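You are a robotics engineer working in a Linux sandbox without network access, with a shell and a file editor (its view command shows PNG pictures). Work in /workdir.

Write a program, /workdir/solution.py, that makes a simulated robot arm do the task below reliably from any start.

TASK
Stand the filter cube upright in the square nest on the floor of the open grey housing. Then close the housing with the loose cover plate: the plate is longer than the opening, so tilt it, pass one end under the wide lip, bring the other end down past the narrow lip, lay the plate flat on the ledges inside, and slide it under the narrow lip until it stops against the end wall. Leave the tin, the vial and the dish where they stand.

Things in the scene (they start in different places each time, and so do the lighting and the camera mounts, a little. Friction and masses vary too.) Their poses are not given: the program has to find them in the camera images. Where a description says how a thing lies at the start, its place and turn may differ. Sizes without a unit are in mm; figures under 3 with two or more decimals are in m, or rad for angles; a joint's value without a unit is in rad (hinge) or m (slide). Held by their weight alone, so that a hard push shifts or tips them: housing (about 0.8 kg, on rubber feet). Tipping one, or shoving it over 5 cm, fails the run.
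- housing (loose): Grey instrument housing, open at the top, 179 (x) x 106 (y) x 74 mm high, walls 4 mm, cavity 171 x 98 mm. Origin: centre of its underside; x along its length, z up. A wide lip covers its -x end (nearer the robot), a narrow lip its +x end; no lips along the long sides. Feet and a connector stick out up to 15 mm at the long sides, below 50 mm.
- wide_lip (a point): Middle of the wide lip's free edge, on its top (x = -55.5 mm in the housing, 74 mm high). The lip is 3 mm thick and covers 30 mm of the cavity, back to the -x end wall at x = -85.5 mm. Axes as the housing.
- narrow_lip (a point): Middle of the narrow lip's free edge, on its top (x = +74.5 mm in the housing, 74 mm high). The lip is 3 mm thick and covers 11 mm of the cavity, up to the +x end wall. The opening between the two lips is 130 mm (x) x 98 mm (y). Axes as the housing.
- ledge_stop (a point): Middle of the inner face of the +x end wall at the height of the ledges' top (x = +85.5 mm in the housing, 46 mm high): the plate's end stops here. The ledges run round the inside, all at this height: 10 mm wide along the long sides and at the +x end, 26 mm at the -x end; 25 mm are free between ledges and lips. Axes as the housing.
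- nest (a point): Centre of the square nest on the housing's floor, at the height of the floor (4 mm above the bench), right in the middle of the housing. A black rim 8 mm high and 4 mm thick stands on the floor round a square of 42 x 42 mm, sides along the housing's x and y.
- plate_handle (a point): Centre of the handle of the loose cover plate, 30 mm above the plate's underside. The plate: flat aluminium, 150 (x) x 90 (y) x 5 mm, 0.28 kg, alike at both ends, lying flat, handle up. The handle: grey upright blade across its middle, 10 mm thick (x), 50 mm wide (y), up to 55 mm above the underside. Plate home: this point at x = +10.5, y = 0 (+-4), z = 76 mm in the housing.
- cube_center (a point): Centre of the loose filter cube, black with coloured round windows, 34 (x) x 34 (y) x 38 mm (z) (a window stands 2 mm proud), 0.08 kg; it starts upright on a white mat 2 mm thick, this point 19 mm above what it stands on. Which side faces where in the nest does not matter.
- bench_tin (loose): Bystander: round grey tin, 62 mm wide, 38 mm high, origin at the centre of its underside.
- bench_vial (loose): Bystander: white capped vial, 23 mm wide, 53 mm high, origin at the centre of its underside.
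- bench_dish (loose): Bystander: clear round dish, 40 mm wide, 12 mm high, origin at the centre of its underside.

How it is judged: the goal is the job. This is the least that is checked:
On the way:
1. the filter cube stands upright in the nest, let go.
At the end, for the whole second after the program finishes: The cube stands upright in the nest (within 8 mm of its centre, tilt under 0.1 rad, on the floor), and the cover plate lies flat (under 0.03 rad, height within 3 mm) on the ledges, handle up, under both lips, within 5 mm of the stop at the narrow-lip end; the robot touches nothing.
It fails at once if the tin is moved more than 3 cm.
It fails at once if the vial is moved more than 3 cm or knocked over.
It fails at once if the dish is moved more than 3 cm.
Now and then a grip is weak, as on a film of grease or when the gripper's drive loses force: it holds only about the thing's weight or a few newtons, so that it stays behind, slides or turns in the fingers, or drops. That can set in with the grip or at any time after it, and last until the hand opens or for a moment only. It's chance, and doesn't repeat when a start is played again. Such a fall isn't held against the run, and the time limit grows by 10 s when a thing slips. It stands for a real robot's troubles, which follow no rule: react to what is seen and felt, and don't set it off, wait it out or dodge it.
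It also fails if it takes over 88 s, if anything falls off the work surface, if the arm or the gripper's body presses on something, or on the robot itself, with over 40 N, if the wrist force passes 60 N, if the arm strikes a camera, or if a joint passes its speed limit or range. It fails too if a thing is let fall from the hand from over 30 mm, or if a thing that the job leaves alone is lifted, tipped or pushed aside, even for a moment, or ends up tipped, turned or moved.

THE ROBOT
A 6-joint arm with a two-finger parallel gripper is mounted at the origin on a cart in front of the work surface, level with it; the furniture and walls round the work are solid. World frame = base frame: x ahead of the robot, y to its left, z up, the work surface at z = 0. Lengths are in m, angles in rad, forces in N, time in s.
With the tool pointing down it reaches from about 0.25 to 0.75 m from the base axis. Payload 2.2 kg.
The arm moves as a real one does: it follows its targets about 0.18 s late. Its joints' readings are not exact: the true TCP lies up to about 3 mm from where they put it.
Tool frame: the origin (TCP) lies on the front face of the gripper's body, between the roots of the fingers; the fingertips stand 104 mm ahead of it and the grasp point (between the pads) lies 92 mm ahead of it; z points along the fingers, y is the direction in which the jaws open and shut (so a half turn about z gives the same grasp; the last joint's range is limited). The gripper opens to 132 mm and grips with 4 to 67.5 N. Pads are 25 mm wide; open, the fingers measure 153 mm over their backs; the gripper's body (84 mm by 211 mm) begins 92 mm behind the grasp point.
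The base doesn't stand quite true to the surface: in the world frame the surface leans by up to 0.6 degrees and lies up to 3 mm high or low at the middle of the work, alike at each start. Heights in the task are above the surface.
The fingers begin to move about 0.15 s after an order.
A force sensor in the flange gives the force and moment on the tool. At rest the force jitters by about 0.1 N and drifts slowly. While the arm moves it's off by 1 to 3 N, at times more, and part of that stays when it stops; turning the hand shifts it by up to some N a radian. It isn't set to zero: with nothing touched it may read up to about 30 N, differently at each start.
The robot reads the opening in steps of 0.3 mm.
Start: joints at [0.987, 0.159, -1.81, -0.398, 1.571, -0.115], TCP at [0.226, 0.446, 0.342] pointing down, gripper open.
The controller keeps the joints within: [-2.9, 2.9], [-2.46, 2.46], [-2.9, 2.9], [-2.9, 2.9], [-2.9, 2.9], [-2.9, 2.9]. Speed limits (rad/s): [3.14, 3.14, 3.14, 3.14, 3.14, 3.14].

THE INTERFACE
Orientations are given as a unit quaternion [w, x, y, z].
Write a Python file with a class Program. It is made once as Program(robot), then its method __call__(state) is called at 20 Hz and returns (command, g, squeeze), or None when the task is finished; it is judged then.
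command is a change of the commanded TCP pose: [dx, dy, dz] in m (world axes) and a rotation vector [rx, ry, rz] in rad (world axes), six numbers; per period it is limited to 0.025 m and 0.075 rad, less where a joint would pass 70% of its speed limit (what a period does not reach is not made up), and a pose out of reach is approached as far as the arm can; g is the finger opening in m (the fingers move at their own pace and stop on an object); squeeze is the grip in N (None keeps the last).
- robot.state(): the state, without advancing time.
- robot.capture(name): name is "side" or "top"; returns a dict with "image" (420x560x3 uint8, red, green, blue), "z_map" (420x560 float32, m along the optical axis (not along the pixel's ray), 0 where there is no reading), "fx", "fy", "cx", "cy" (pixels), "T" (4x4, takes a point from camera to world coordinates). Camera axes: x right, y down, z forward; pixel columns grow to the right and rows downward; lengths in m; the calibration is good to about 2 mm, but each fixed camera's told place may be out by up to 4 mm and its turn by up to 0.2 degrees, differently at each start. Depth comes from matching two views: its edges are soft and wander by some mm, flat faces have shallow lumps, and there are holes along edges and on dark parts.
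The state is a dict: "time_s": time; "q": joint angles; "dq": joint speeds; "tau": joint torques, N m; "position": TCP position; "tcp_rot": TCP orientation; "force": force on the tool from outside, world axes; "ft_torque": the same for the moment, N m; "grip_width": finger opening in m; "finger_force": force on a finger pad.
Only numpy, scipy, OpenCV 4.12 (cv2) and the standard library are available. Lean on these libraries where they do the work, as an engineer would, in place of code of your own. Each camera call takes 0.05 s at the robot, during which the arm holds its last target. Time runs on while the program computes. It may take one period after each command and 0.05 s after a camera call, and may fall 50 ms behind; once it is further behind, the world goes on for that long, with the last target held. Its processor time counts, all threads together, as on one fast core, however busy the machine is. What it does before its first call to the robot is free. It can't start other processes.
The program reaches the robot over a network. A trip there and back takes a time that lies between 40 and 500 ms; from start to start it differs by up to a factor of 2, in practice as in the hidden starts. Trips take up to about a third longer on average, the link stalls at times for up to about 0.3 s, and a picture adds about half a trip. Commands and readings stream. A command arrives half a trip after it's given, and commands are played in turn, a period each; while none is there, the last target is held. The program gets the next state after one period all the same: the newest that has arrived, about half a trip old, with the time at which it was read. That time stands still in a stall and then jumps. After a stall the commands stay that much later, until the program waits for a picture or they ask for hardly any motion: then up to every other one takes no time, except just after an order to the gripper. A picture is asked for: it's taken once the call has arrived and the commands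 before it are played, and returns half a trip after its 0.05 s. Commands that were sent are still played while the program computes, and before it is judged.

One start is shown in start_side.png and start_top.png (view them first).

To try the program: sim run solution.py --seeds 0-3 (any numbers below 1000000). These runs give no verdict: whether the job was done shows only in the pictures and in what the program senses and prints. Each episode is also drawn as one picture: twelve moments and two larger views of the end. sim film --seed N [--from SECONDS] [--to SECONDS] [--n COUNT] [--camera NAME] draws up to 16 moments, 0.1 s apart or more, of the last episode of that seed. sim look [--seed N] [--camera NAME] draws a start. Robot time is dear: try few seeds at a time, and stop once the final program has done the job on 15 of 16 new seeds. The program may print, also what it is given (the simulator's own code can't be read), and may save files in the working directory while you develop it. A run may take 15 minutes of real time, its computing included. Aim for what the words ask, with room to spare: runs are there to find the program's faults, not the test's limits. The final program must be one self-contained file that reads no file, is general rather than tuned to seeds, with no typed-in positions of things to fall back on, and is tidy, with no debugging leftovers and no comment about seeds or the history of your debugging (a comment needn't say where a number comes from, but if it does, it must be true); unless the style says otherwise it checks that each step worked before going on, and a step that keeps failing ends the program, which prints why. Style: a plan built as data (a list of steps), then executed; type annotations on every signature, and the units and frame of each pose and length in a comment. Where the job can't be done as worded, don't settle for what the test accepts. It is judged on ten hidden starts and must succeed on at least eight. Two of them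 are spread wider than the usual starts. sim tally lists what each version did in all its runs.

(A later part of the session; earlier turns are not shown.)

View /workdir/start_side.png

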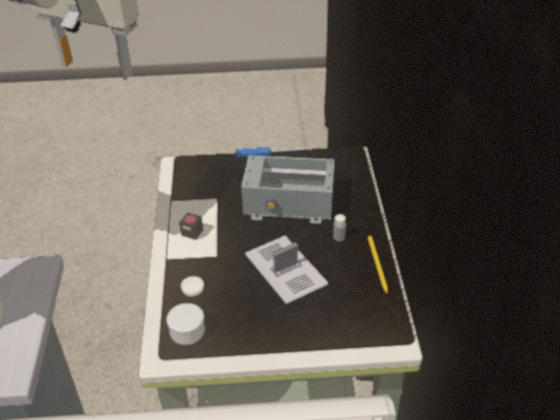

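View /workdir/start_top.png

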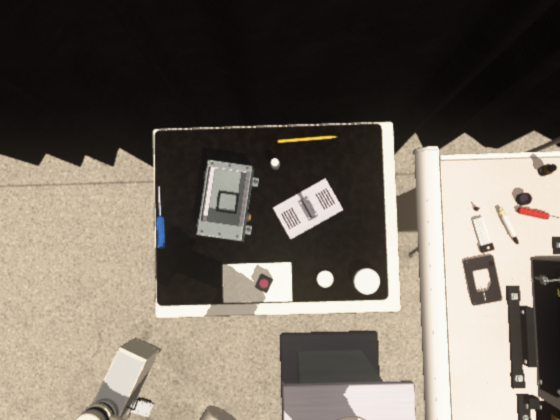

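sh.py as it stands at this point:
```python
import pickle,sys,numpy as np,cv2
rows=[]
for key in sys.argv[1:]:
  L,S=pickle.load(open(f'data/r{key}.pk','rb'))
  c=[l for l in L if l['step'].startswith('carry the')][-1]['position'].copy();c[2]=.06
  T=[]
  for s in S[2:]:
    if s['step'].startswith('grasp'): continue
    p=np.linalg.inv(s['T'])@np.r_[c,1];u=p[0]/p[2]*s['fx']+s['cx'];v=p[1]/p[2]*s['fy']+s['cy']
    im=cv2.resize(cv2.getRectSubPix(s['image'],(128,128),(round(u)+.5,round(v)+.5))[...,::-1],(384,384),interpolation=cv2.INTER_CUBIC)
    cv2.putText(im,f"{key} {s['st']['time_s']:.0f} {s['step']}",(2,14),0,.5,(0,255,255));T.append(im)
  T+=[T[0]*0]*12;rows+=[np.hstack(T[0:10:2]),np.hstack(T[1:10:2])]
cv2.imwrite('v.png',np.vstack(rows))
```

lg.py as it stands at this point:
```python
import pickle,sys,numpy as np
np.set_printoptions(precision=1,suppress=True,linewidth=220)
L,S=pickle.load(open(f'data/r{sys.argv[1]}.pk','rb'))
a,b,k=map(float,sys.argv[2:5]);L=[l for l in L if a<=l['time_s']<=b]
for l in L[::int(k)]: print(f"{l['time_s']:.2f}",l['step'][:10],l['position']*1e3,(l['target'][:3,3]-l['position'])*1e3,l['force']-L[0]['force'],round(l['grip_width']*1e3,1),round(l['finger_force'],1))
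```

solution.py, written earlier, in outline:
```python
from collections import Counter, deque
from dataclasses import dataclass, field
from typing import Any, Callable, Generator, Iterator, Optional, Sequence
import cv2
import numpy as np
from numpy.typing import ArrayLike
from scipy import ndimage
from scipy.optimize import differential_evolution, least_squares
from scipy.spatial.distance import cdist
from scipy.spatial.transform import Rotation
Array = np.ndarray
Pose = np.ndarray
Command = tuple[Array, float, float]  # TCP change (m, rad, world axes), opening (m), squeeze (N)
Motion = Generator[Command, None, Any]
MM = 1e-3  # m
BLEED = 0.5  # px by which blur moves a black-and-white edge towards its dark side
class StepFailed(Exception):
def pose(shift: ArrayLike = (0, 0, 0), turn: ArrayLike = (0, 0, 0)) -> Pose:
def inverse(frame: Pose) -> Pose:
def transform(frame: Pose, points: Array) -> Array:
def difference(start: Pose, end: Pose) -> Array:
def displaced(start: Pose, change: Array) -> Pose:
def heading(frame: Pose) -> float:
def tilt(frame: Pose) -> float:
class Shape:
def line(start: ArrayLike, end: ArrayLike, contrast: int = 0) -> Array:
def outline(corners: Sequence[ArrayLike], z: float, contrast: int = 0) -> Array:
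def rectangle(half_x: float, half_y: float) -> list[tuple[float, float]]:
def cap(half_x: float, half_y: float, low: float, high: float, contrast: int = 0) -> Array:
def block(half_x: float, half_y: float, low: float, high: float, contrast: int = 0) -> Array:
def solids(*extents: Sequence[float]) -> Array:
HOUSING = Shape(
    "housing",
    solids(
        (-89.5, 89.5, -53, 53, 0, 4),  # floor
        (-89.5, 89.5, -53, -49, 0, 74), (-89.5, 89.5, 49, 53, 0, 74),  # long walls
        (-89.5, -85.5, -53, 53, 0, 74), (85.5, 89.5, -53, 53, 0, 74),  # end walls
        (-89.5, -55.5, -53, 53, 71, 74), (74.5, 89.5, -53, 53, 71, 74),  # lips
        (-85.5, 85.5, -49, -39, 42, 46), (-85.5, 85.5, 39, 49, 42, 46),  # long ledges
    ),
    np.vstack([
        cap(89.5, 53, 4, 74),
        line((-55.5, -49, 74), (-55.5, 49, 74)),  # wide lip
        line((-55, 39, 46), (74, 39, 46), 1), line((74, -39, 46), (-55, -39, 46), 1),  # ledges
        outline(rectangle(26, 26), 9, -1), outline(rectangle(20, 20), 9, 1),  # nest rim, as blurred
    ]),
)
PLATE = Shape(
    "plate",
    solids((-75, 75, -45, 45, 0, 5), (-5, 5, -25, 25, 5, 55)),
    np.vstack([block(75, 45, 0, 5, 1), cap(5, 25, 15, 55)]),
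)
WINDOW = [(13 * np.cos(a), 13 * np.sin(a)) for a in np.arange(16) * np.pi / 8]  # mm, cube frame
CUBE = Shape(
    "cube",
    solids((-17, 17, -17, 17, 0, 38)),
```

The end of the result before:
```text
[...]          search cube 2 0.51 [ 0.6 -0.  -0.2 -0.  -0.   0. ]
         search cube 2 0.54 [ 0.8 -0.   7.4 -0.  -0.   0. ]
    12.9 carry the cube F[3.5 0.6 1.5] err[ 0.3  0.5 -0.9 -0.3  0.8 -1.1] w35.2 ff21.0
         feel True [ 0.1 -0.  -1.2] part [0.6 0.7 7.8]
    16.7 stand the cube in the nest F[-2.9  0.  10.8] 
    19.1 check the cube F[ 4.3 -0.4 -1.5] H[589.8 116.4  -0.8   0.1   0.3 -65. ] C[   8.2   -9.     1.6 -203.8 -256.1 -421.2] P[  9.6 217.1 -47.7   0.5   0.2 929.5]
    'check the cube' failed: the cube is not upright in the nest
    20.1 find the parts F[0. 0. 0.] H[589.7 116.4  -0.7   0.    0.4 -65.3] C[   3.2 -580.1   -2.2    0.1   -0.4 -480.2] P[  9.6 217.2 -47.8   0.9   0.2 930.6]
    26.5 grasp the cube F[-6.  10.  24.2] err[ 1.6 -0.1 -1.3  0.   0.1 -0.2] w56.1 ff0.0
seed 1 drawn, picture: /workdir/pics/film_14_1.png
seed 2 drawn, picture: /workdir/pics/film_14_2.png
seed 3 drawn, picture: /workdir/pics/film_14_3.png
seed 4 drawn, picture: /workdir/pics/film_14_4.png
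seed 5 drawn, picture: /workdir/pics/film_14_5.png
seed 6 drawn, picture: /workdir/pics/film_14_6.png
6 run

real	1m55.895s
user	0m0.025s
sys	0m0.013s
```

```bash
cd /workdir; ls data; python3 sh.py 501749 501734; python3 lg.py 501734 12.5 20 2; python3 lg.py 501749 15 19 3
```

View /workdir/v.png

View /workdir/pics/film_14_6.png

```text
e1.pk
r499497.pk
r501734.pk
r501749.pk
r503531.pk
s0.pk
s1.pk
s2.pk
s3.pk
s4.pk
s5.pk
12.55 carry the  [578.  290.5 174.1] [-0.2  0.1 -1.2] [0. 0. 0.] 33.9 22.0
12.64 carry the  [578.  290.5 174.1] [-0.3  1.5 -1.6] [ 0.4  0.1 -0.1] 33.9 22.0
12.73 carry the  [578.  290.5 174.1] [-0.4  2.4 -1.9] [ 0.   0.2 -0.1] 33.9 22.0
12.86 lower the  [577.9 290.8 173.6] [-0.3  2.1 -4.3] [-0.1  0.3 -0.4] 33.9 22.0
12.96 lower the  [577.9 291.5 173.2] [ -0.3   1.4 -11.1] [ 0.7  0.2 -0.1] 33.9 22.0
13.05 lower the  [578.  292.1 172.9] [ -0.4   0.8 -20.2] [ 0.3  0.1 -0.2] 33.9 22.0
13.16 lower the  [578.1 293.1 171.3] [ -0.5  -0.2 -28. ] [0.2 0.3 0.1] 33.9 22.0
13.26 lower the  [577.9 293.4 166.2] [ -0.2  -0.5 -30.1] [-0.8 -0.6 -0.3] 33.9 22.0
13.35 lower the  [577.8 293.3 158.8] [ -0.1  -0.5 -25.6] [ 0.2 -0.5  1.6] 33.9 22.0
13.46 lower the  [577.6 293.3 148.6] [  0.   -0.4 -15.4] [1.  0.3 0.3] 33.9 22.0
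13.54 lower the  [577.4 293.2 141.6] [ 0.2 -0.3 -8.3] [-0.7 -0.1 -1.7] 33.9 22.0
13.65 lower the  [577.3 293.2 135.7] [ 0.3 -0.3 -2.5] [ 0.9  0.5 -0.8] 33.9 22.0
13.75 lower the  [577.6 293.3 134.5] [-0.  -0.5 -1.3] [-0.7 -0.3  2.6] 33.9 22.0
13.86 lower the  [577.8 293.4 134.6] [-0.2 -0.5 -1.4] [-0.2 -0.2  1.2] 33.9 22.0
13.95 lower the  [577.8 293.4 134.6] [-0.2 -0.5 -1.3] [-0.3  0.2  1.4] 33.9 22.0
14.06 stand the  [577.8 293.4 134.5] [-0.2 -0.5 -2.9] [-0.7 -0.   2. ] 33.9 22.0
14.16 stand the  [577.9 293.4 134.5] [-0.2 -0.5 -6.2] [-0.5  0.   2.4] 33.9 22.0
14.24 stand the  [577.8 293.4 134.5] [-0.2 -0.6 -8.8] [-0.6 -0.1  2.4] 33.9 22.0
14.34 stand the  [578.2 293.5 134.4] [-0.5 -0.7 -9.2] [-1.4 -0.5  6.7] 33.9 22.0
14.44 stand the  [579.  293.9 134.1] [-1.4 -1.  -8.9] [-2.9 -1.7 15.5] 33.9 22.0
14.56 stand the  [580.2 294.2 133.4] [-2.6 -1.4 -8.1] [-1.3 -3.5 18.7] 33.9 22.0
14.63 stand the  [580.4 294.4 133. ] [-2.8 -1.6 -7.7] [-6.3 -4.8 26.9] 33.9 22.1
14.73 stand the  [580.6 294.5 132.9] [-3.  -1.6 -7.7] [-8.3 -4.7 28.6] 33.9 22.1
14.84 stand the  [580.6 294.5 132.9] [-3.  -1.7 -7.7] [-8.6 -4.7 28.1] 33.9 22.1
14.93 stand the  [580.6 294.5 132.9] [-0. -0.  0.] [-8.2 -4.6 28.5] 33.9 22.1
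14.93 stand the  [580.6 294.5 132.9] [-0. -0.  0.] [-8.2 -4.6 28.5] 33.9 22.1
15.16 stand the  [580.6 294.5 132.9] [ 0. -0.  0.] [-8.2 -4.7 28.5] 33.9 22.1
15.26 stand the  [580.6 294.5 133. ] [-0.  0. -0.] [-8.2 -4.6 28.4] 33.9 22.1
15.34 stand the  [580.6 294.5 132.9] [-0.  0.  0.] [-8.2 -4.7 28.7] 33.9 22.1
15.43 stand the  [580.6 294.5 133. ] [-0. -0. -0.] [-8.1 -4.4 28.4] 33.9 22.1
15.53 stand the  [580.6 294.5 132.9] [0. 0. 0.] [-8.2 -4.7 28.3] 33.9 22.1
15.64 stand the  [580.6 294.5 132.9] [-0.   0.  -1.2] [-8.1 -4.4 28.5] 33.9 22.1
15.76 stand the  [580.5 294.4 131.8] [ 0.1  0.1 -1.2] [ 3.4 -1.3 13.1] 33.9 6.0
15.86 stand the  [580.4 294.3 130.9] [ 0.2  0.2 -1.6] [ 2.7 -1.4 13. ] 34.2 6.1
15.96 stand the  [580.4 294.4 130.3] [ 0.2  0.1 -2.2] [ 1.9 -1.2 13.5] 34.2 6.1
16.05 stand the  [580.5 294.4 129.4] [ 0.1  0.1 -2.4] [ 1.  -0.9 13. ] 34.2 6.1
16.14 stand the  [580.5 294.5 128.4] [ 0.1  0.  -2.7] [ 0.2 -0.6 13.5] 34.2 6.1
16.25 stand the  [580.5 294.5 127.1] [ 0.1  0.  -2.6] [ 1.3 -0.1 13.8] 34.2 6.0
16.36 stand the  [580.5 294.5 125.8] [ 0.1  0.  -2.4] [ 1.3 -0.4 13.5] 34.2 6.0
16.46 stand the  [580.6 294.5 124.6] [ 0.   0.1 -2.5] [ 1.2 -0.1 13.6] 34.2 6.0
16.56 stand the  [580.6 294.5 123.5] [ 0.   0.  -2.5] [ 1.2  0.  13.3] 34.2 6.0
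16.65 stand the  [580.6 294.5 122.3] [ 0.   0.  -2.6] [ 1.2  0.2 13.6] 34.2 6.0
16.76 stand the  [580.6 294.5 121.1] [-0.  -0.  -2.6] [ 1.7  0.1 13.4] 34.2 6.0
16.85 stand the  [580.7 294.5 120. ] [-0.  -0.  -2.7] [ 1.6  0.3 13. ] 34.2 6.0
16.96 stand the  [580.7 294.5 118.8] [-0.1 -0.  -1.6] [ 1.8  0.6 13.8] 34.2 6.0
17.06 stand the  [580.7 294.5 117.6] [-0.1 -0.  -0.4] [ 2.1  0.7 13.6] 34.2 6.0
17.16 stand the  [580.8 294.6 116.5] [-0.2 -0.1  0.7] [ 2.6  0.8 13.2] 34.2 6.0
17.24 stand the  [580.8 294.6 115.9] [-0.2 -0.1  1.3] [ 2.5  0.5 13.3] 34.2 6.0
17.34 stand the  [580.8 294.6 115.6] [-0.2 -0.1  1.6] [ 2.1  0.6 14.1] 34.2 6.0
17.44 stand the  [580.8 294.6 115.6] [-0.2 -0.1  1.6] [ 1.8  0.6 14.3] 34.2 6.0
17.55 stand the  [580.8 294.6 115.6] [-0.2 -0.1  1.6] [ 2.   0.3 13.9] 34.2 6.0
17.65 stand the  [580.8 294.6 115.6] [-0.2 -0.   1.6] [ 2.2  0.5 14. ] 34.2 6.0
17.76 stand the  [580.8 294.6 115.6] [-0.2 -0.1  1.6] [ 2.2  0.7 14. ] 34.2 6.0
17.83 stand the  [579.9 294.3 114.1] [0.7 0.2 3.1] [-0.2  1.3  0.3] 38.7 0.0
17.96 stand the  [577.9 293.5 110.4] [2.7 1.  6.8] [0.2 0.3 1. ] 54.5 0.0
18.04 stand the  [577.7 293.4 110. ] [2.9 1.1 7.2] [0.3 0.1 0.9] 55.8 0.0
18.15 stand the  [577.5 293.3 109.8] [3.1 1.2 7.4] [ 0.7 -0.1  1.2] 56.1 0.0
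18.25 stand the  [577.4 293.3 109.7] [3.2 1.3 7.6] [0.9 0.1 0.9] 56.1 0.0
18.36 stand the  [577.3 293.2 109.6] [ 3.2  1.2 15. ] [0.9 0.5 1. ] 56.1 0.0
18.44 stand the  [577.3 293.2 109.5] [ 2.9  1.1 33.2] [0.5 0.4 1.1] 56.1 0.0
18.55 stand the  [577.2 293.2 109.5] [ 2.7  0.9 56. ] [1.2 0.3 0.8] 56.1 0.0
18.66 stand the  [575.8 292.6 108.9] [ 3.7  1.3 77.8] [ 0.4  1.1 -1.2] 56.1 0.0
18.76 stand the  [574.4 292.  118.7] [ 4.9  1.7 81.5] [ 0.   0.4 -1.6] 56.1 0.0
18.86 find the p [573.3 291.6 137.3] [ 4.9  2.5 65.3] [-0.4  1.1 -0.4] 56.1 0.0
18.96 find the p [573.7 291.8 159. ] [-3.2  5.7 46.6] [1.2 1.2 1.6] 56.1 0.0
19.05 find the p [574.  291.9 176. ] [-18.   11.9  35.4] [0.3 0.8 1.4] 56.1 0.0
19.15 find the p [574.1 291.9 186.8] [-38.2  20.6  32.5] [1.  0.6 0.2] 56.1 0.0
19.24 find the p [573.  292.8 193.6] [-62.   30.5  35.4] [ 1.7 -0.8  1. ] 56.1 0.0
19.35 find the p [563.6 297.5 200.5] [-81.   38.3  39.6] [ 0.8 -1.2  0.7] 56.1 0.0
19.44 find the p [548.4 303.7 205.6] [-96.8  45.5  46.7] [ 0.2 -0.6  0.4] 56.1 0.0
19.54 find the p [527.3 312.9 213.5] [-108.3   50.5   51.6] [ 3.7 -0.2 -0.3] 56.1 0.0
19.66 find the p [498.  326.3 225.8] [-112.1   51.5   52.3] [ 1.4 -0.   1.6] 56.1 0.0
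19.76 find the p [469.4 339.4 238. ] [-116.1   52.5   52.9] [ 2.7 -1.   1.7] 56.1 0.0
19.85 find the p [440.8 352.  249.4] [-118.6   53.4   53.7] [ 2.7 -1.1 -0.5] 56.1 0.0
19.95 find the p [408.4 366.3 262.3] [-114.6   51.5   52. ] [-1.7 -0.7  0.2] 56.1 0.0
15.03 stand the  [550.4 326.6 133.7] [-0.1 -0.5 -6.1] [0. 0. 0.] 34.2 21.6
15.16 stand the  [550.4 326.6 133.7] [-0.1 -0.5 -9.2] [ 0.1  0.2 -0.1] 34.2 21.6
15.32 stand the  [550.4 326.6 132.4] [-0.2 -0.5 -7.8] [ 0.2  0.4 -0.6] 34.2 21.6
15.47 stand the  [550.  326.4 127.6] [ 0.2 -0.4 -3. ] [ 0.1 -0.6 -0. ] 34.2 21.6
15.62 stand the  [550.  326.4 125.3] [ 0.2 -0.3 -0.8] [-0.1 -0.3 -0.5] 34.2 21.6
15.77 stand the  [550.2 326.5 125.4] [ 0.  -0.4 -0.8] [ 0.  -0.  -0.4] 34.2 21.6
15.93 stand the  [550.2 326.5 125.4] [ 0.  -0.4 -1.1] [-0.4 -0.2 -0.3] 34.2 21.6
16.04 stand the  [550.2 326.5 125.4] [ 0.  -0.4 -2. ] [-0.3 -0.1 -0.6] 34.2 21.6
16.23 stand the  [550.2 326.5 125.4] [ 0.  -0.4 -2.9] [-0.5 -0.1 -0.2] 34.4 5.9
16.38 stand the  [550.4 326.6 125.4] [-0.2 -0.5 -3.9] [-0.6 -0.5  1.5] 33.9 6.0
16.52 stand the  [550.4 326.6 124.4] [-0.2 -0.6 -3.8] [-0.4 -0.3  0.7] 33.9 6.0
16.68 stand the  [550.5 326.6 123.5] [-0.2 -0.6 -3.7] [-0.7 -0.3  1.2] 33.9 6.0
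16.80 stand the  [550.4 326.6 122.7] [-0.2 -0.5 -3.8] [ 0.1 -0.1  1.3] 33.9 6.0
16.98 stand the  [550.3 326.5 121.5] [-0.1 -0.5 -3.5] [ 0.1 -0.2  1.3] 33.9 6.0
17.12 stand the  [550.3 326.5 120.5] [-0.  -0.5 -3. ] [0.1 0.2 1.5] 33.9 6.0
17.27 stand the  [550.3 326.5 119.7] [-0.  -0.5 -2.2] [ 0.2 -0.2  1.2] 33.9 6.0
17.41 stand the  [550.2 326.5 118.9] [-0.  -0.5 -1.3] [ 0.1 -0.1  0.9] 33.9 6.0
17.57 stand the  [550.2 326.5 118.4] [ 0.  -0.4 -0.9] [ 0.3 -0.1  1.4] 33.9 6.0
17.72 stand the  [550.2 326.5 118.5] [-0.  -0.4 -0.9] [ 0.3 -0.   1.2] 33.9 6.0
17.88 stand the  [550.2 326.5 118.4] [ 0.  -0.4 -0.9] [ 0.  -0.3  1.2] 33.9 6.0
18.02 stand the  [550.2 326.5 118.4] [ 0.  -0.4 -0.8] [0.1 0.  1. ] 34.4 0.0
18.18 stand the  [550.2 326.5 118.4] [ 0.  -0.4 -0.8] [-0.1 -0.1  1. ] 41.7 0.0
18.33 stand the  [550.2 326.5 118.4] [ 0.  -0.4 -0.9] [ 0.2 -0.2  0.6] 41.9 0.0
18.48 leave the  [550.2 326.5 118.4] [ 0.  -0.4  6.6] [ 0.  -0.2  1. ] 41.9 0.0
18.63 leave the  [550.2 326.5 118.4] [ 0.  -0.5 35.9] [0.2 0.1 0.8] 41.9 0.0
18.78 leave the  [550.2 326.5 118.4] [ 0.1 -0.5 68.6] [-0.2 -0.2  0.8] 41.9 0.0
18.93 leave the  [547.9 325.3 124.9] [ 2.4  0.7 77.7] [ 0.3  0.1 -0.9] 41.9 0.0
```

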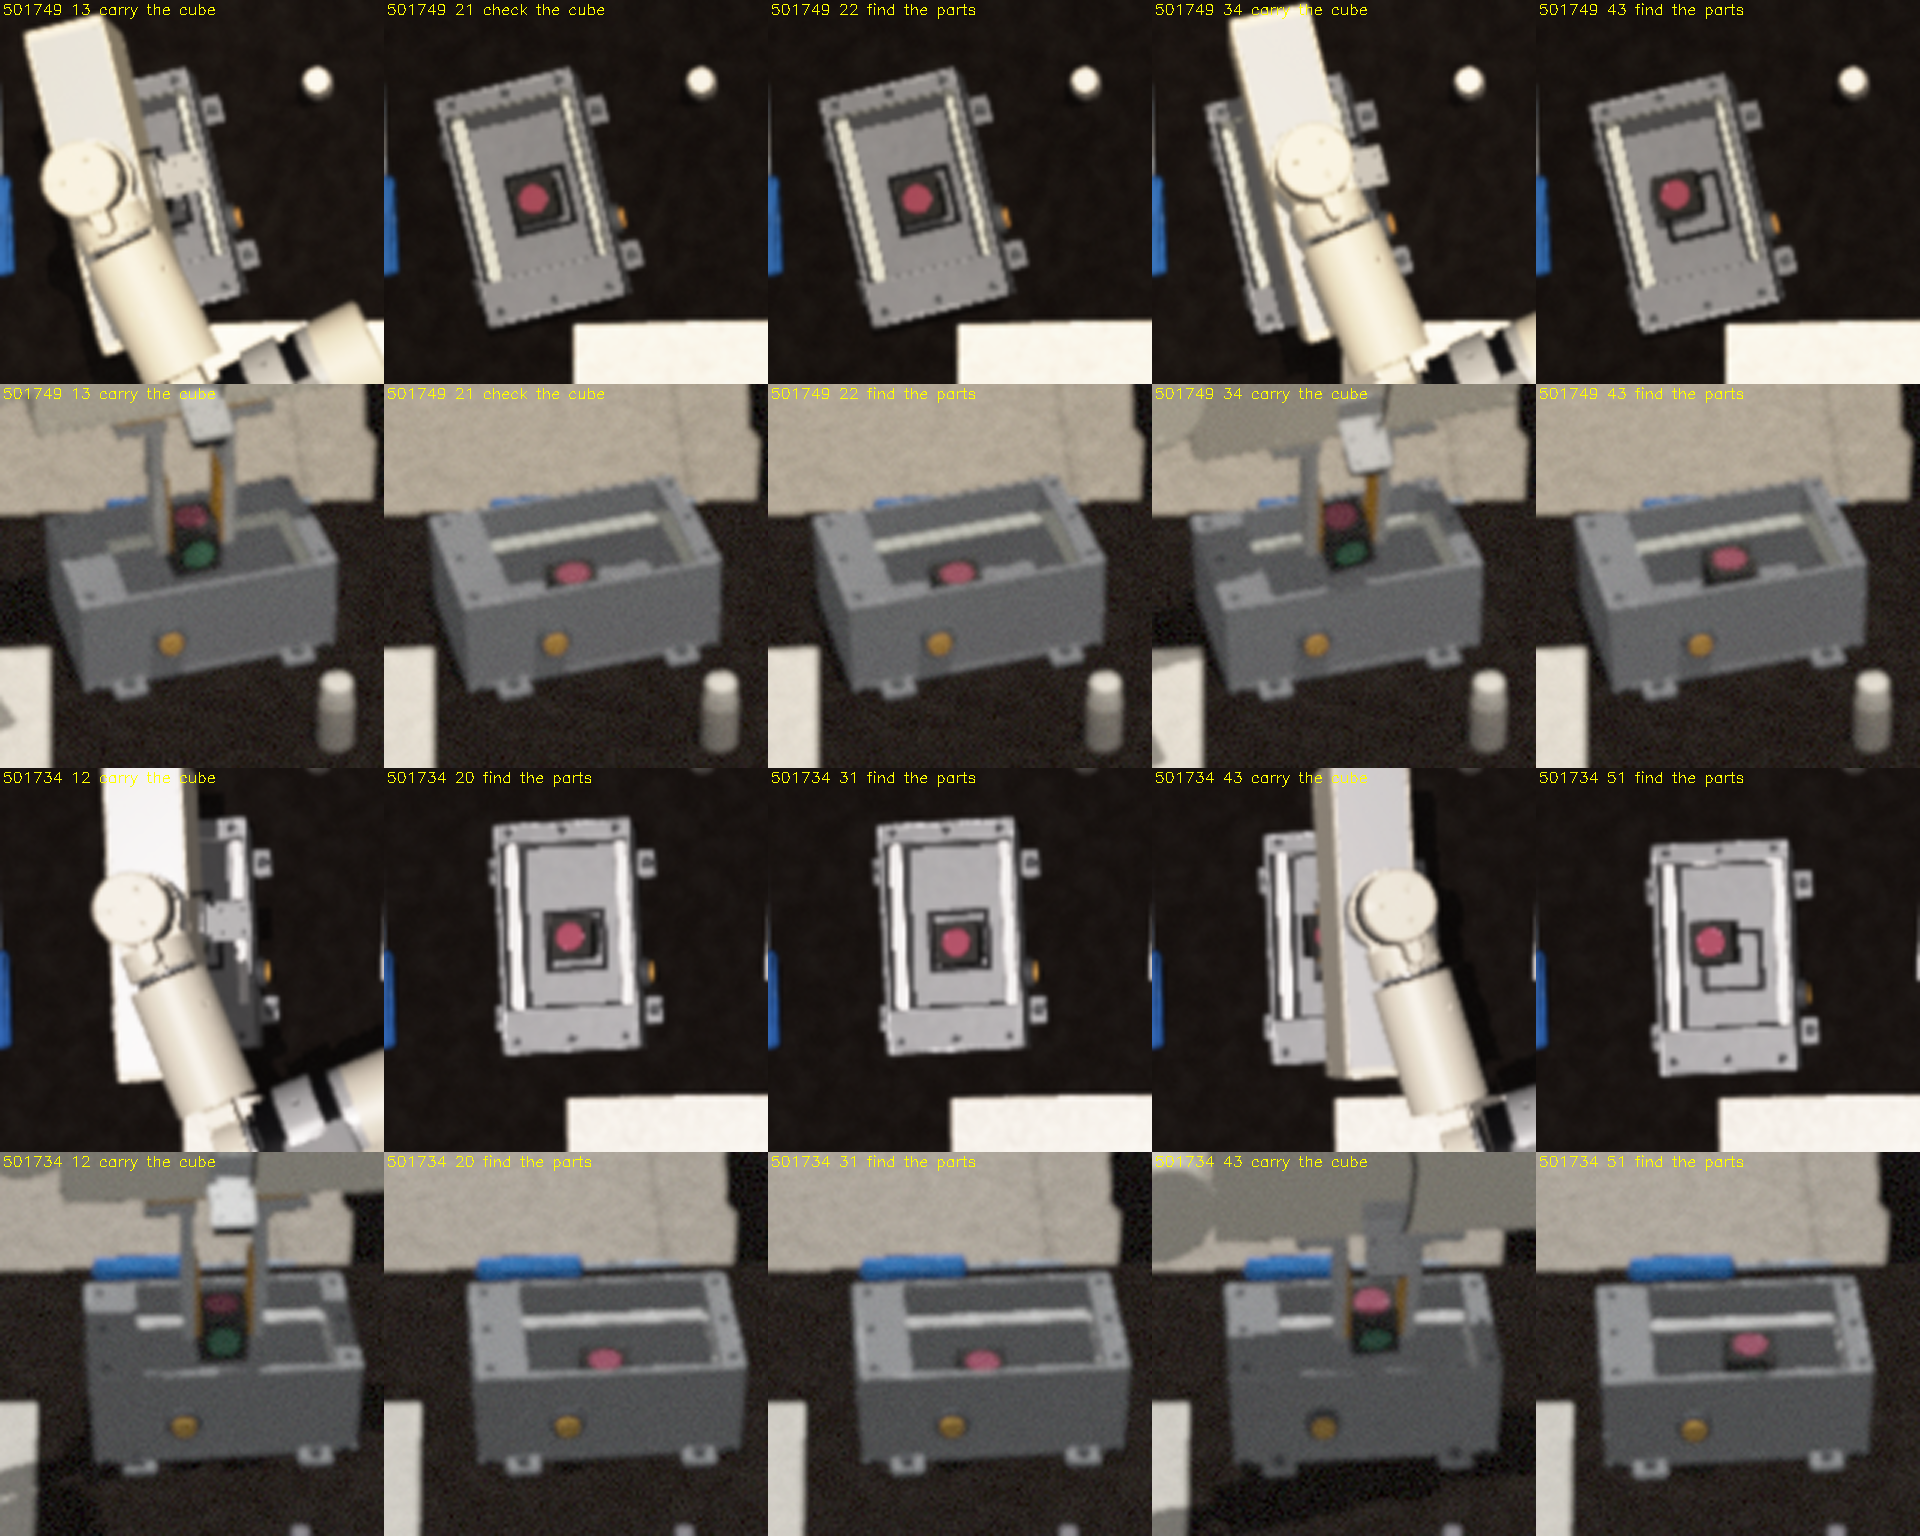

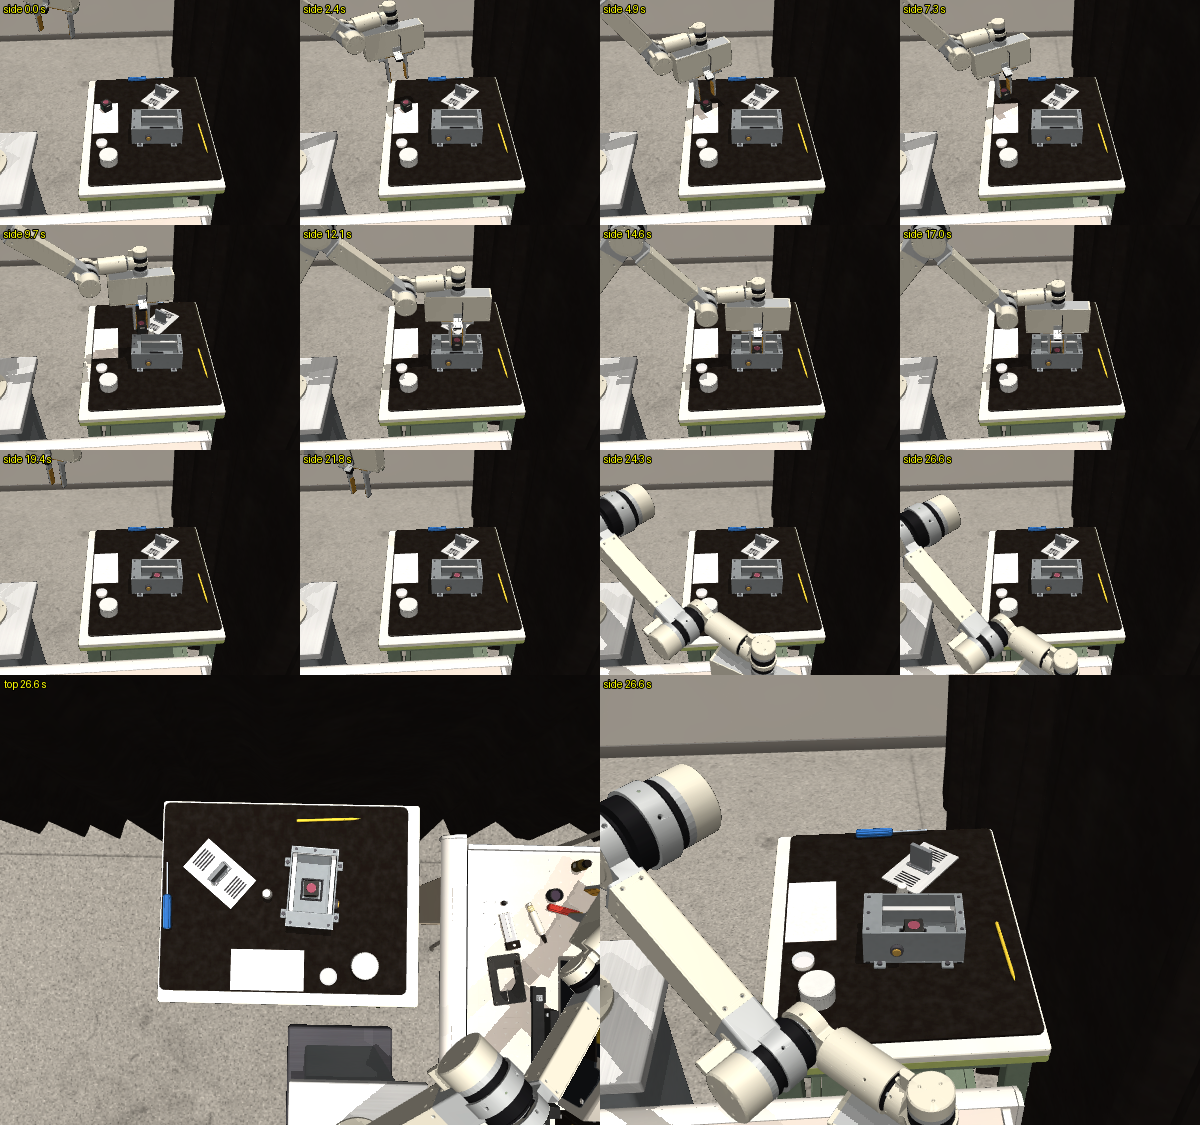

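```bash
cd /workdir; cat > rp.py <<'E'
import pickle,sys,time
from solution import *
import solution
np.set_printoptions(precision=1,suppress=True,linewidth=220)
def hp(st): return pose(st['position'],Rotation.from_quat(st['tcp_rot'],scalar_first=True).as_rotvec())
class Rob:
    def capture(s,n): return s.pair[n=='side']
def load(key):
    L,S=pickle.load(open(f'data/r{key}.pk','rb'));return L,[S[i:i+2] for i in range(0,len(S)-1,2)]
def drawS(s,half=64,k=3.75,c=None):
    v=s.view;P=v.project(s.body.pose,s.points)
    c=np.round(P.mean(0)).astype(int)-half
    im=cv2.warpAffine(v.image[...,::-1].copy(),np.array([[k,0,-c[0]*k],[0,k,-c[1]*k]]),(int(2*half*k),)*2,flags=cv2.INTER_CUBIC)
    r=s.residuals()/s.weights
    for p,n,x in zip(P,s.normals,r):
        cv2.line(im,tuple(np.round((p-c)*k).astype(int)),tuple(np.round((p-4*x*n-c)*k).astype(int)),(0,0,255));cv2.circle(im,tuple(np.round((p-c)*k).astype(int)),1,(0,200,0),-1)
    return im
E
cat > t5.py <<'E'
from rp import *
rows=[]
for key in sys.argv[1:]:
    L,P=load(key);r=Rob();sc=Scene(r);r.pair=P[0];sc.survey(None,True);row=[]
    def pr(): print('  ',*[sc[s][:3,3]*1e3 for s in(HOUSING,PLATE,CUBE)],*[m.correction*1e3 for m in sc.mounts.values()])
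    print(key);pr()
    for p in P[1:3]:
        r.pair=p;print(sc.sight_hand(hp(p[0]['st']),p[0]['st']['grip_width'])*1e3);pr()
    rows.append(np.hstack([drawS(s) for g in sc.hand_sightings for s in g]))
cv2.imwrite('v.png',np.vstack(rows))
E
OMP_NUM_THREADS=1 python3 t5.py 499497 501749 501734 503531
```

View /workdir/v.png

```text
499497
   [545.2  24.9   0.2] [638.8 293.7  -0.6] [423.1 198.4   1. ] [ 0.8  0.2 -1.1  0.1 -0.5 -1.6] [ 0.3 -0.9  0.4  0.3  3.1  0.2]
[-0.3  0.  -0.2 -0.2 -1.3 -2.3]
   [542.1  25.5  -0.6] [636.1 293.9  -0.9] [420.  199.1  -0.3] [ 0.3  0.6  0.3 -1.8 -0.4  0.5] [-6.8 -0.9 -0.8  0.1  6.  -2. ]
[ 0.3  0.1 -0.2 -0.3  0.2 -1.5]
   [542.3  25.6  -0.7] [636.7 293.7  -1.2] [420.7 199.3  -0.4] [ 0.8  0.7  1.6 -1.4 -0.7  2. ] [-7.7 -1.4  1.  -0.4  7.  -0.6]
501749
   [550.4 327.1  -3. ] [581.2  73.3   0.4] [413.3 181.9   1.7] [ 1.5  0.2 -6.5  1.4  1.1  1.8] [-0.4 -1.2  3.4  2.5 -2.3 -0.6]
[ 0.1 -0.   0.1 -0.7  0.1  0.1]
   [550.8 325.4  -2.5] [581.5  71.9   1.2] [413.8 180.5   2.3] [ 2.3 -0.1 -5.5  1.6  1.6  1.9] [ 0.1 -2.1  3.4  1.5 -2.3 -0.6]
[-0.3  0.3 -0.4 -0.3 -0.2 -0.3]
   [550.5 325.5  -3. ] [581.2  72.1   0.8] [413.6 180.7   1.9] [ 1.7 -0.  -4.3  1.3  1.9  2.1] [-0.2 -2.4  4.2  1.2 -2.3 -0.7]
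501734
   [578.6 289.5  -3. ] [615.1  82.3   0.5] [390.3 210.3   1.2] [ 1.4  0.5 -2.4  0.1 -1.5  2.4] [ 0.6 -1.2  0.4  0.8 -2.2 -0.1]
[ -0.1   0.2   0.2 -12.8  -0.9  -1.4]
   [578.  289.6  -2.1] [614.2  82.4   1.4] [389.6 210.8   1.8] [-1.   0.1 -2.8 -0.7  0.1  4.3] [-1.3 -1.8 -0.5  0.9 -1.3  0.6]
[-0.1  1.6 -0.2 -0.4  0.1 -0.3]
   [577.8 290.8  -2.5] [614.1  83.7   0.9] [389.4 211.9   1.5] [-1.9  0.3 -1.7 -0.7 -0.1  4. ] [-1.3 -2.7  0.4  0.6 -1.5  0.7]
503531
   [577.2  81.1  -0.7] [549.1 282.1  -0.6] [392.4 218.5   0.7] [ 1.6 -1.4 -8.2 -0.1  0.1 -3.9] [-1.9 -1.2  2.   0.7  0.6  1.3]
[ 0.1  0.1  0.  -1.2  0.4 -3.3]
   [578.8  82.1  -0.9] [551.4 282.9  -0.7] [394.5 219.8   0.7] [ 1.  -3.7 -5.2 -0.5 -0.1 -0.9] [-3.6 -3.4  1.8 -0.4  3.2  3.2]
[ 0.6  0.8 -0.8  1.5 -0.5 -1.3]
   [579.4  83.7  -1.7] [552.2 284.6  -1.7] [395.3 221.4  -0.3] [ 3.6 -3.9 -4.2 -0.2 -3.2 -0.1] [-4.7 -3.9  3.9 -0.5  4.4  3. ]
```

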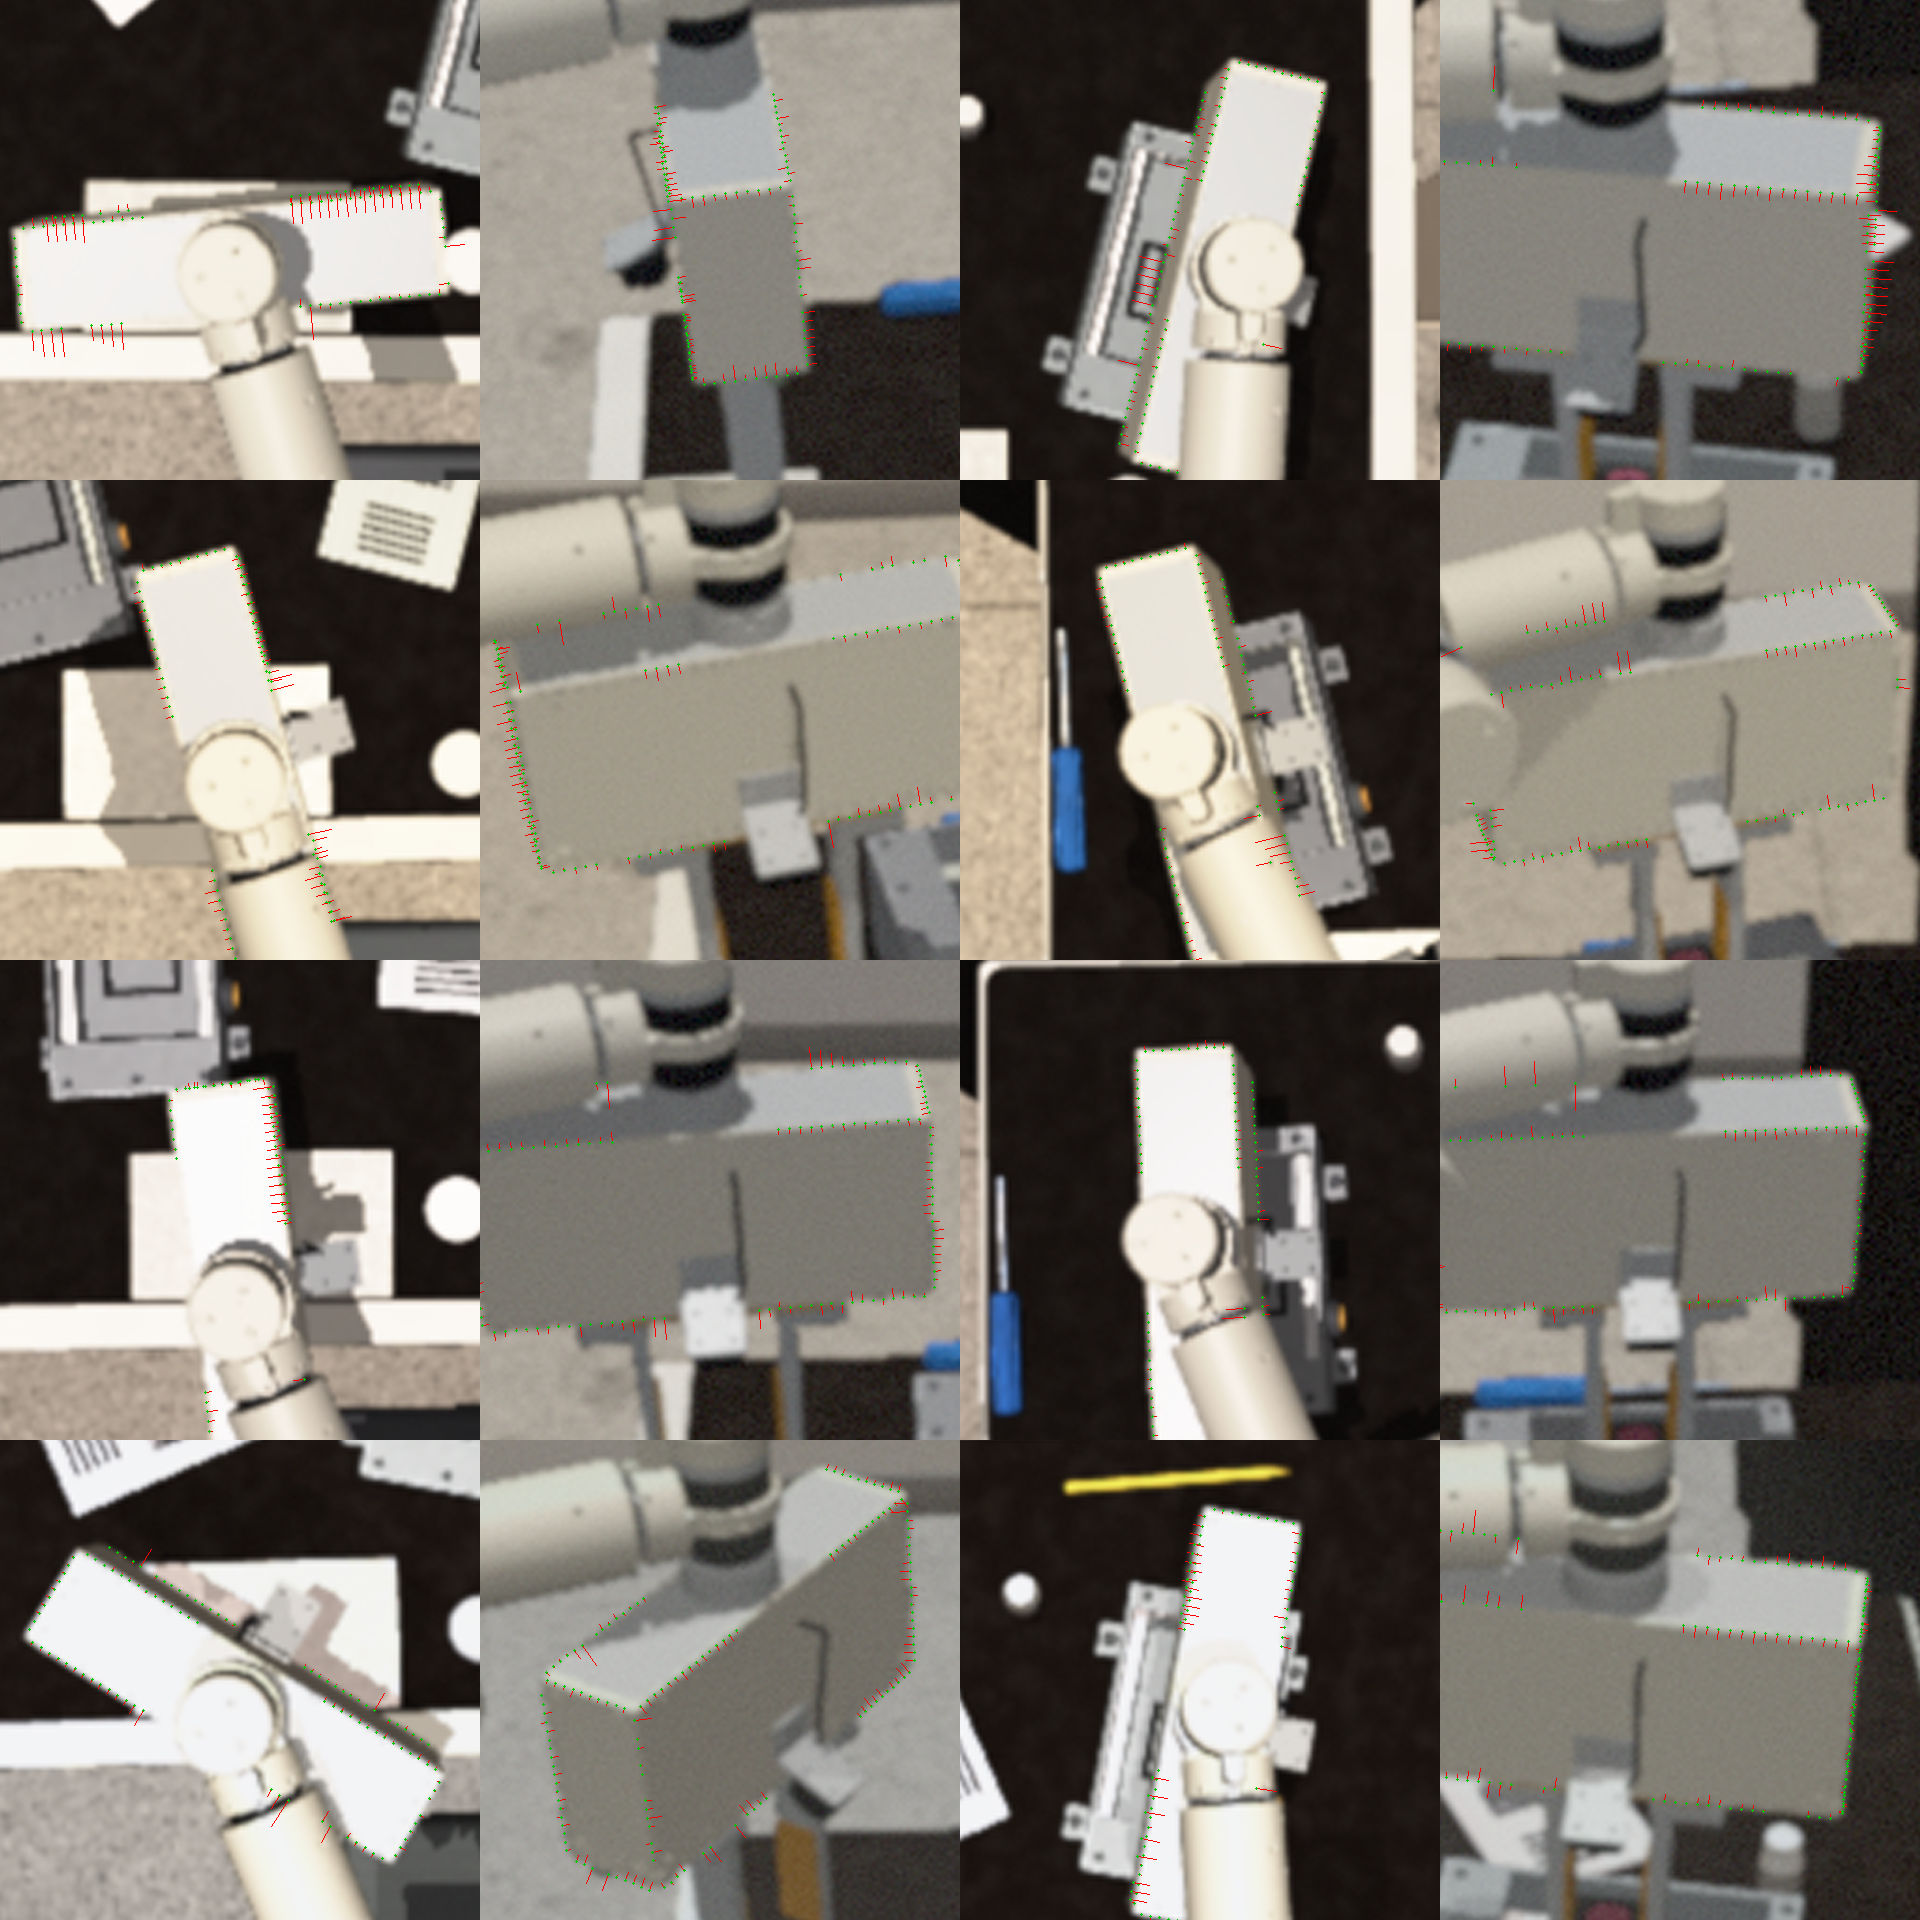

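```bash
cd /workdir; cat > t6.py <<'E'
from rp import *
acc=[]
for k in range(6):
    d=pickle.load(open(f'data/s{k}.pk','rb'));r=Rob();sc=Scene(r);r.pair=[d['top'][0],d['side'][0]];sc.survey(None,True)
    y,x=np.mgrid[-50:50.1:.25,-80:80.1:.25]*MM
    acc.append([sample(v.brightness,v.project(sc[PLATE],np.dstack([x,y,x*0+.005]))) for v in sc.views])
a=np.mean(acc,0);cv2.imwrite('v.png',np.hstack(a))
for m in a:
    m=(m+m[::-1,::-1])/2
    p=m[140:260].mean(0)[320:];print([i/4 for i in range(1,len(p)-1) if p[i]<p[i-1] and p[i]<p[i+1] and p[i]<p.max()-25])
    print(m[200::8,440:560].mean(1))
E
OMP_NUM_THREADS=1 python3 t6.py; grep -n "^class \|^def \|^# ---" solution.py
```

View /workdir/v.png

```text
[2.5, 35.0, 42.0, 49.25, 56.0, 63.0]
[195.7 194.5 195.1 195.7 196.  196.9 198.1 198.6 197.6 196.  200.9 220.5 238.4 243.3 243.8 243.8 243.6 243.4 243.3 243.5 244.1 243.  211.3 119.2  43.   25.1]
[35.0, 41.75, 48.75, 55.75, 62.5]
[157.8 157.5 157.3 157.4 158.6 160.  159.7 158.7 159.2 162.2 168.3 178.7 189.7 196.6 199.1 199.5 199.4 199.1 199.1 198.8 197.  190.6 172.8 140.3 100.5  69.3]
32:class StepFailed(Exception):
36:# ---------------------------------------------------------------- geometry
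39:def pose(shift: ArrayLike = (0, 0, 0), turn: ArrayLike = (0, 0, 0)) -> Pose:
47:def inverse(frame: Pose) -> Pose:
51:def transform(frame: Pose, points: Array) -> Array:
56:def difference(start: Pose, end: Pose) -> Array:
62:def displaced(start: Pose, change: Array) -> Pose:
69:def heading(frame: Pose) -> float:
74:def tilt(frame: Pose) -> float:
79:# ---------------------------------------------------------------- shapes
83:class Shape:
91:def line(start: ArrayLike, end: ArrayLike, contrast: int = 0) -> Array:
103:def outline(corners: Sequence[ArrayLike], z: float, contrast: int = 0) -> Array:
109:def rectangle(half_x: float, half_y: float) -> list[tuple[float, float]]:
113:def cap(half_x: float, half_y: float, low: float, high: float, contrast: int = 0) -> Array:
120:def block(half_x: float, half_y: float, low: float, high: float, contrast: int = 0) -> Array:
126:def solids(*extents: Sequence[float]) -> Array:
161:def hand_shape(opening: float) -> Shape:
176:def distance_to(shape: Shape, frame: Pose, points: Array) -> Array:
183:def hidden_by(shape: Shape, frame: Pose, points: Array, eye: Array) -> Array:
193:# ---------------------------------------------------------------- fitting shapes to pictures
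198:def spread(shift: ArrayLike, turn: ArrayLike) -> Array:
204:class Estimate:
216:class View:
269:def sample(image: Array, pixels: Array, method: int = cv2.INTER_CUBIC) -> Array:
274:def search(shape: Shape, guess: Pose, reach: Array, views: Sequence[View],
303:class Sighting:
341:def adjust(sightings: Sequence[Sighting]) -> None:
364:# ---------------------------------------------------------------- finding parts roughly
367:def within(x: Array, y: Array, half_x: float, half_y: float) -> Array:
372:def largest_blob(mask: Array) -> Array:
377:class BenchMap:
475:# ---------------------------------------------------------------- the scene
478:class Scene:
588:# ---------------------------------------------------------------- the arm
596:class Pace:
608:class Arm:
731:# ---------------------------------------------------------------- the job
735:class Grip:
754:def plate_at(x: float, z: float, slope: float) -> Pose:
770:def raised(frame: Pose, height: float) -> Pose:
775:def equivalents(part: Shape, frame: Pose) -> list[Pose]:
780:def wrist_strain(tcp: Pose) -> float:
786:def grasp_of(frame: Pose) -> Pose:
796:class Job:
1010:class Step:
1040:class Program:
[ WARN:0@2.845] global loadsave.cpp:1063 imwrite_ Unsupported depth image for selected encoder is fallbacked to CV_8U.
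```

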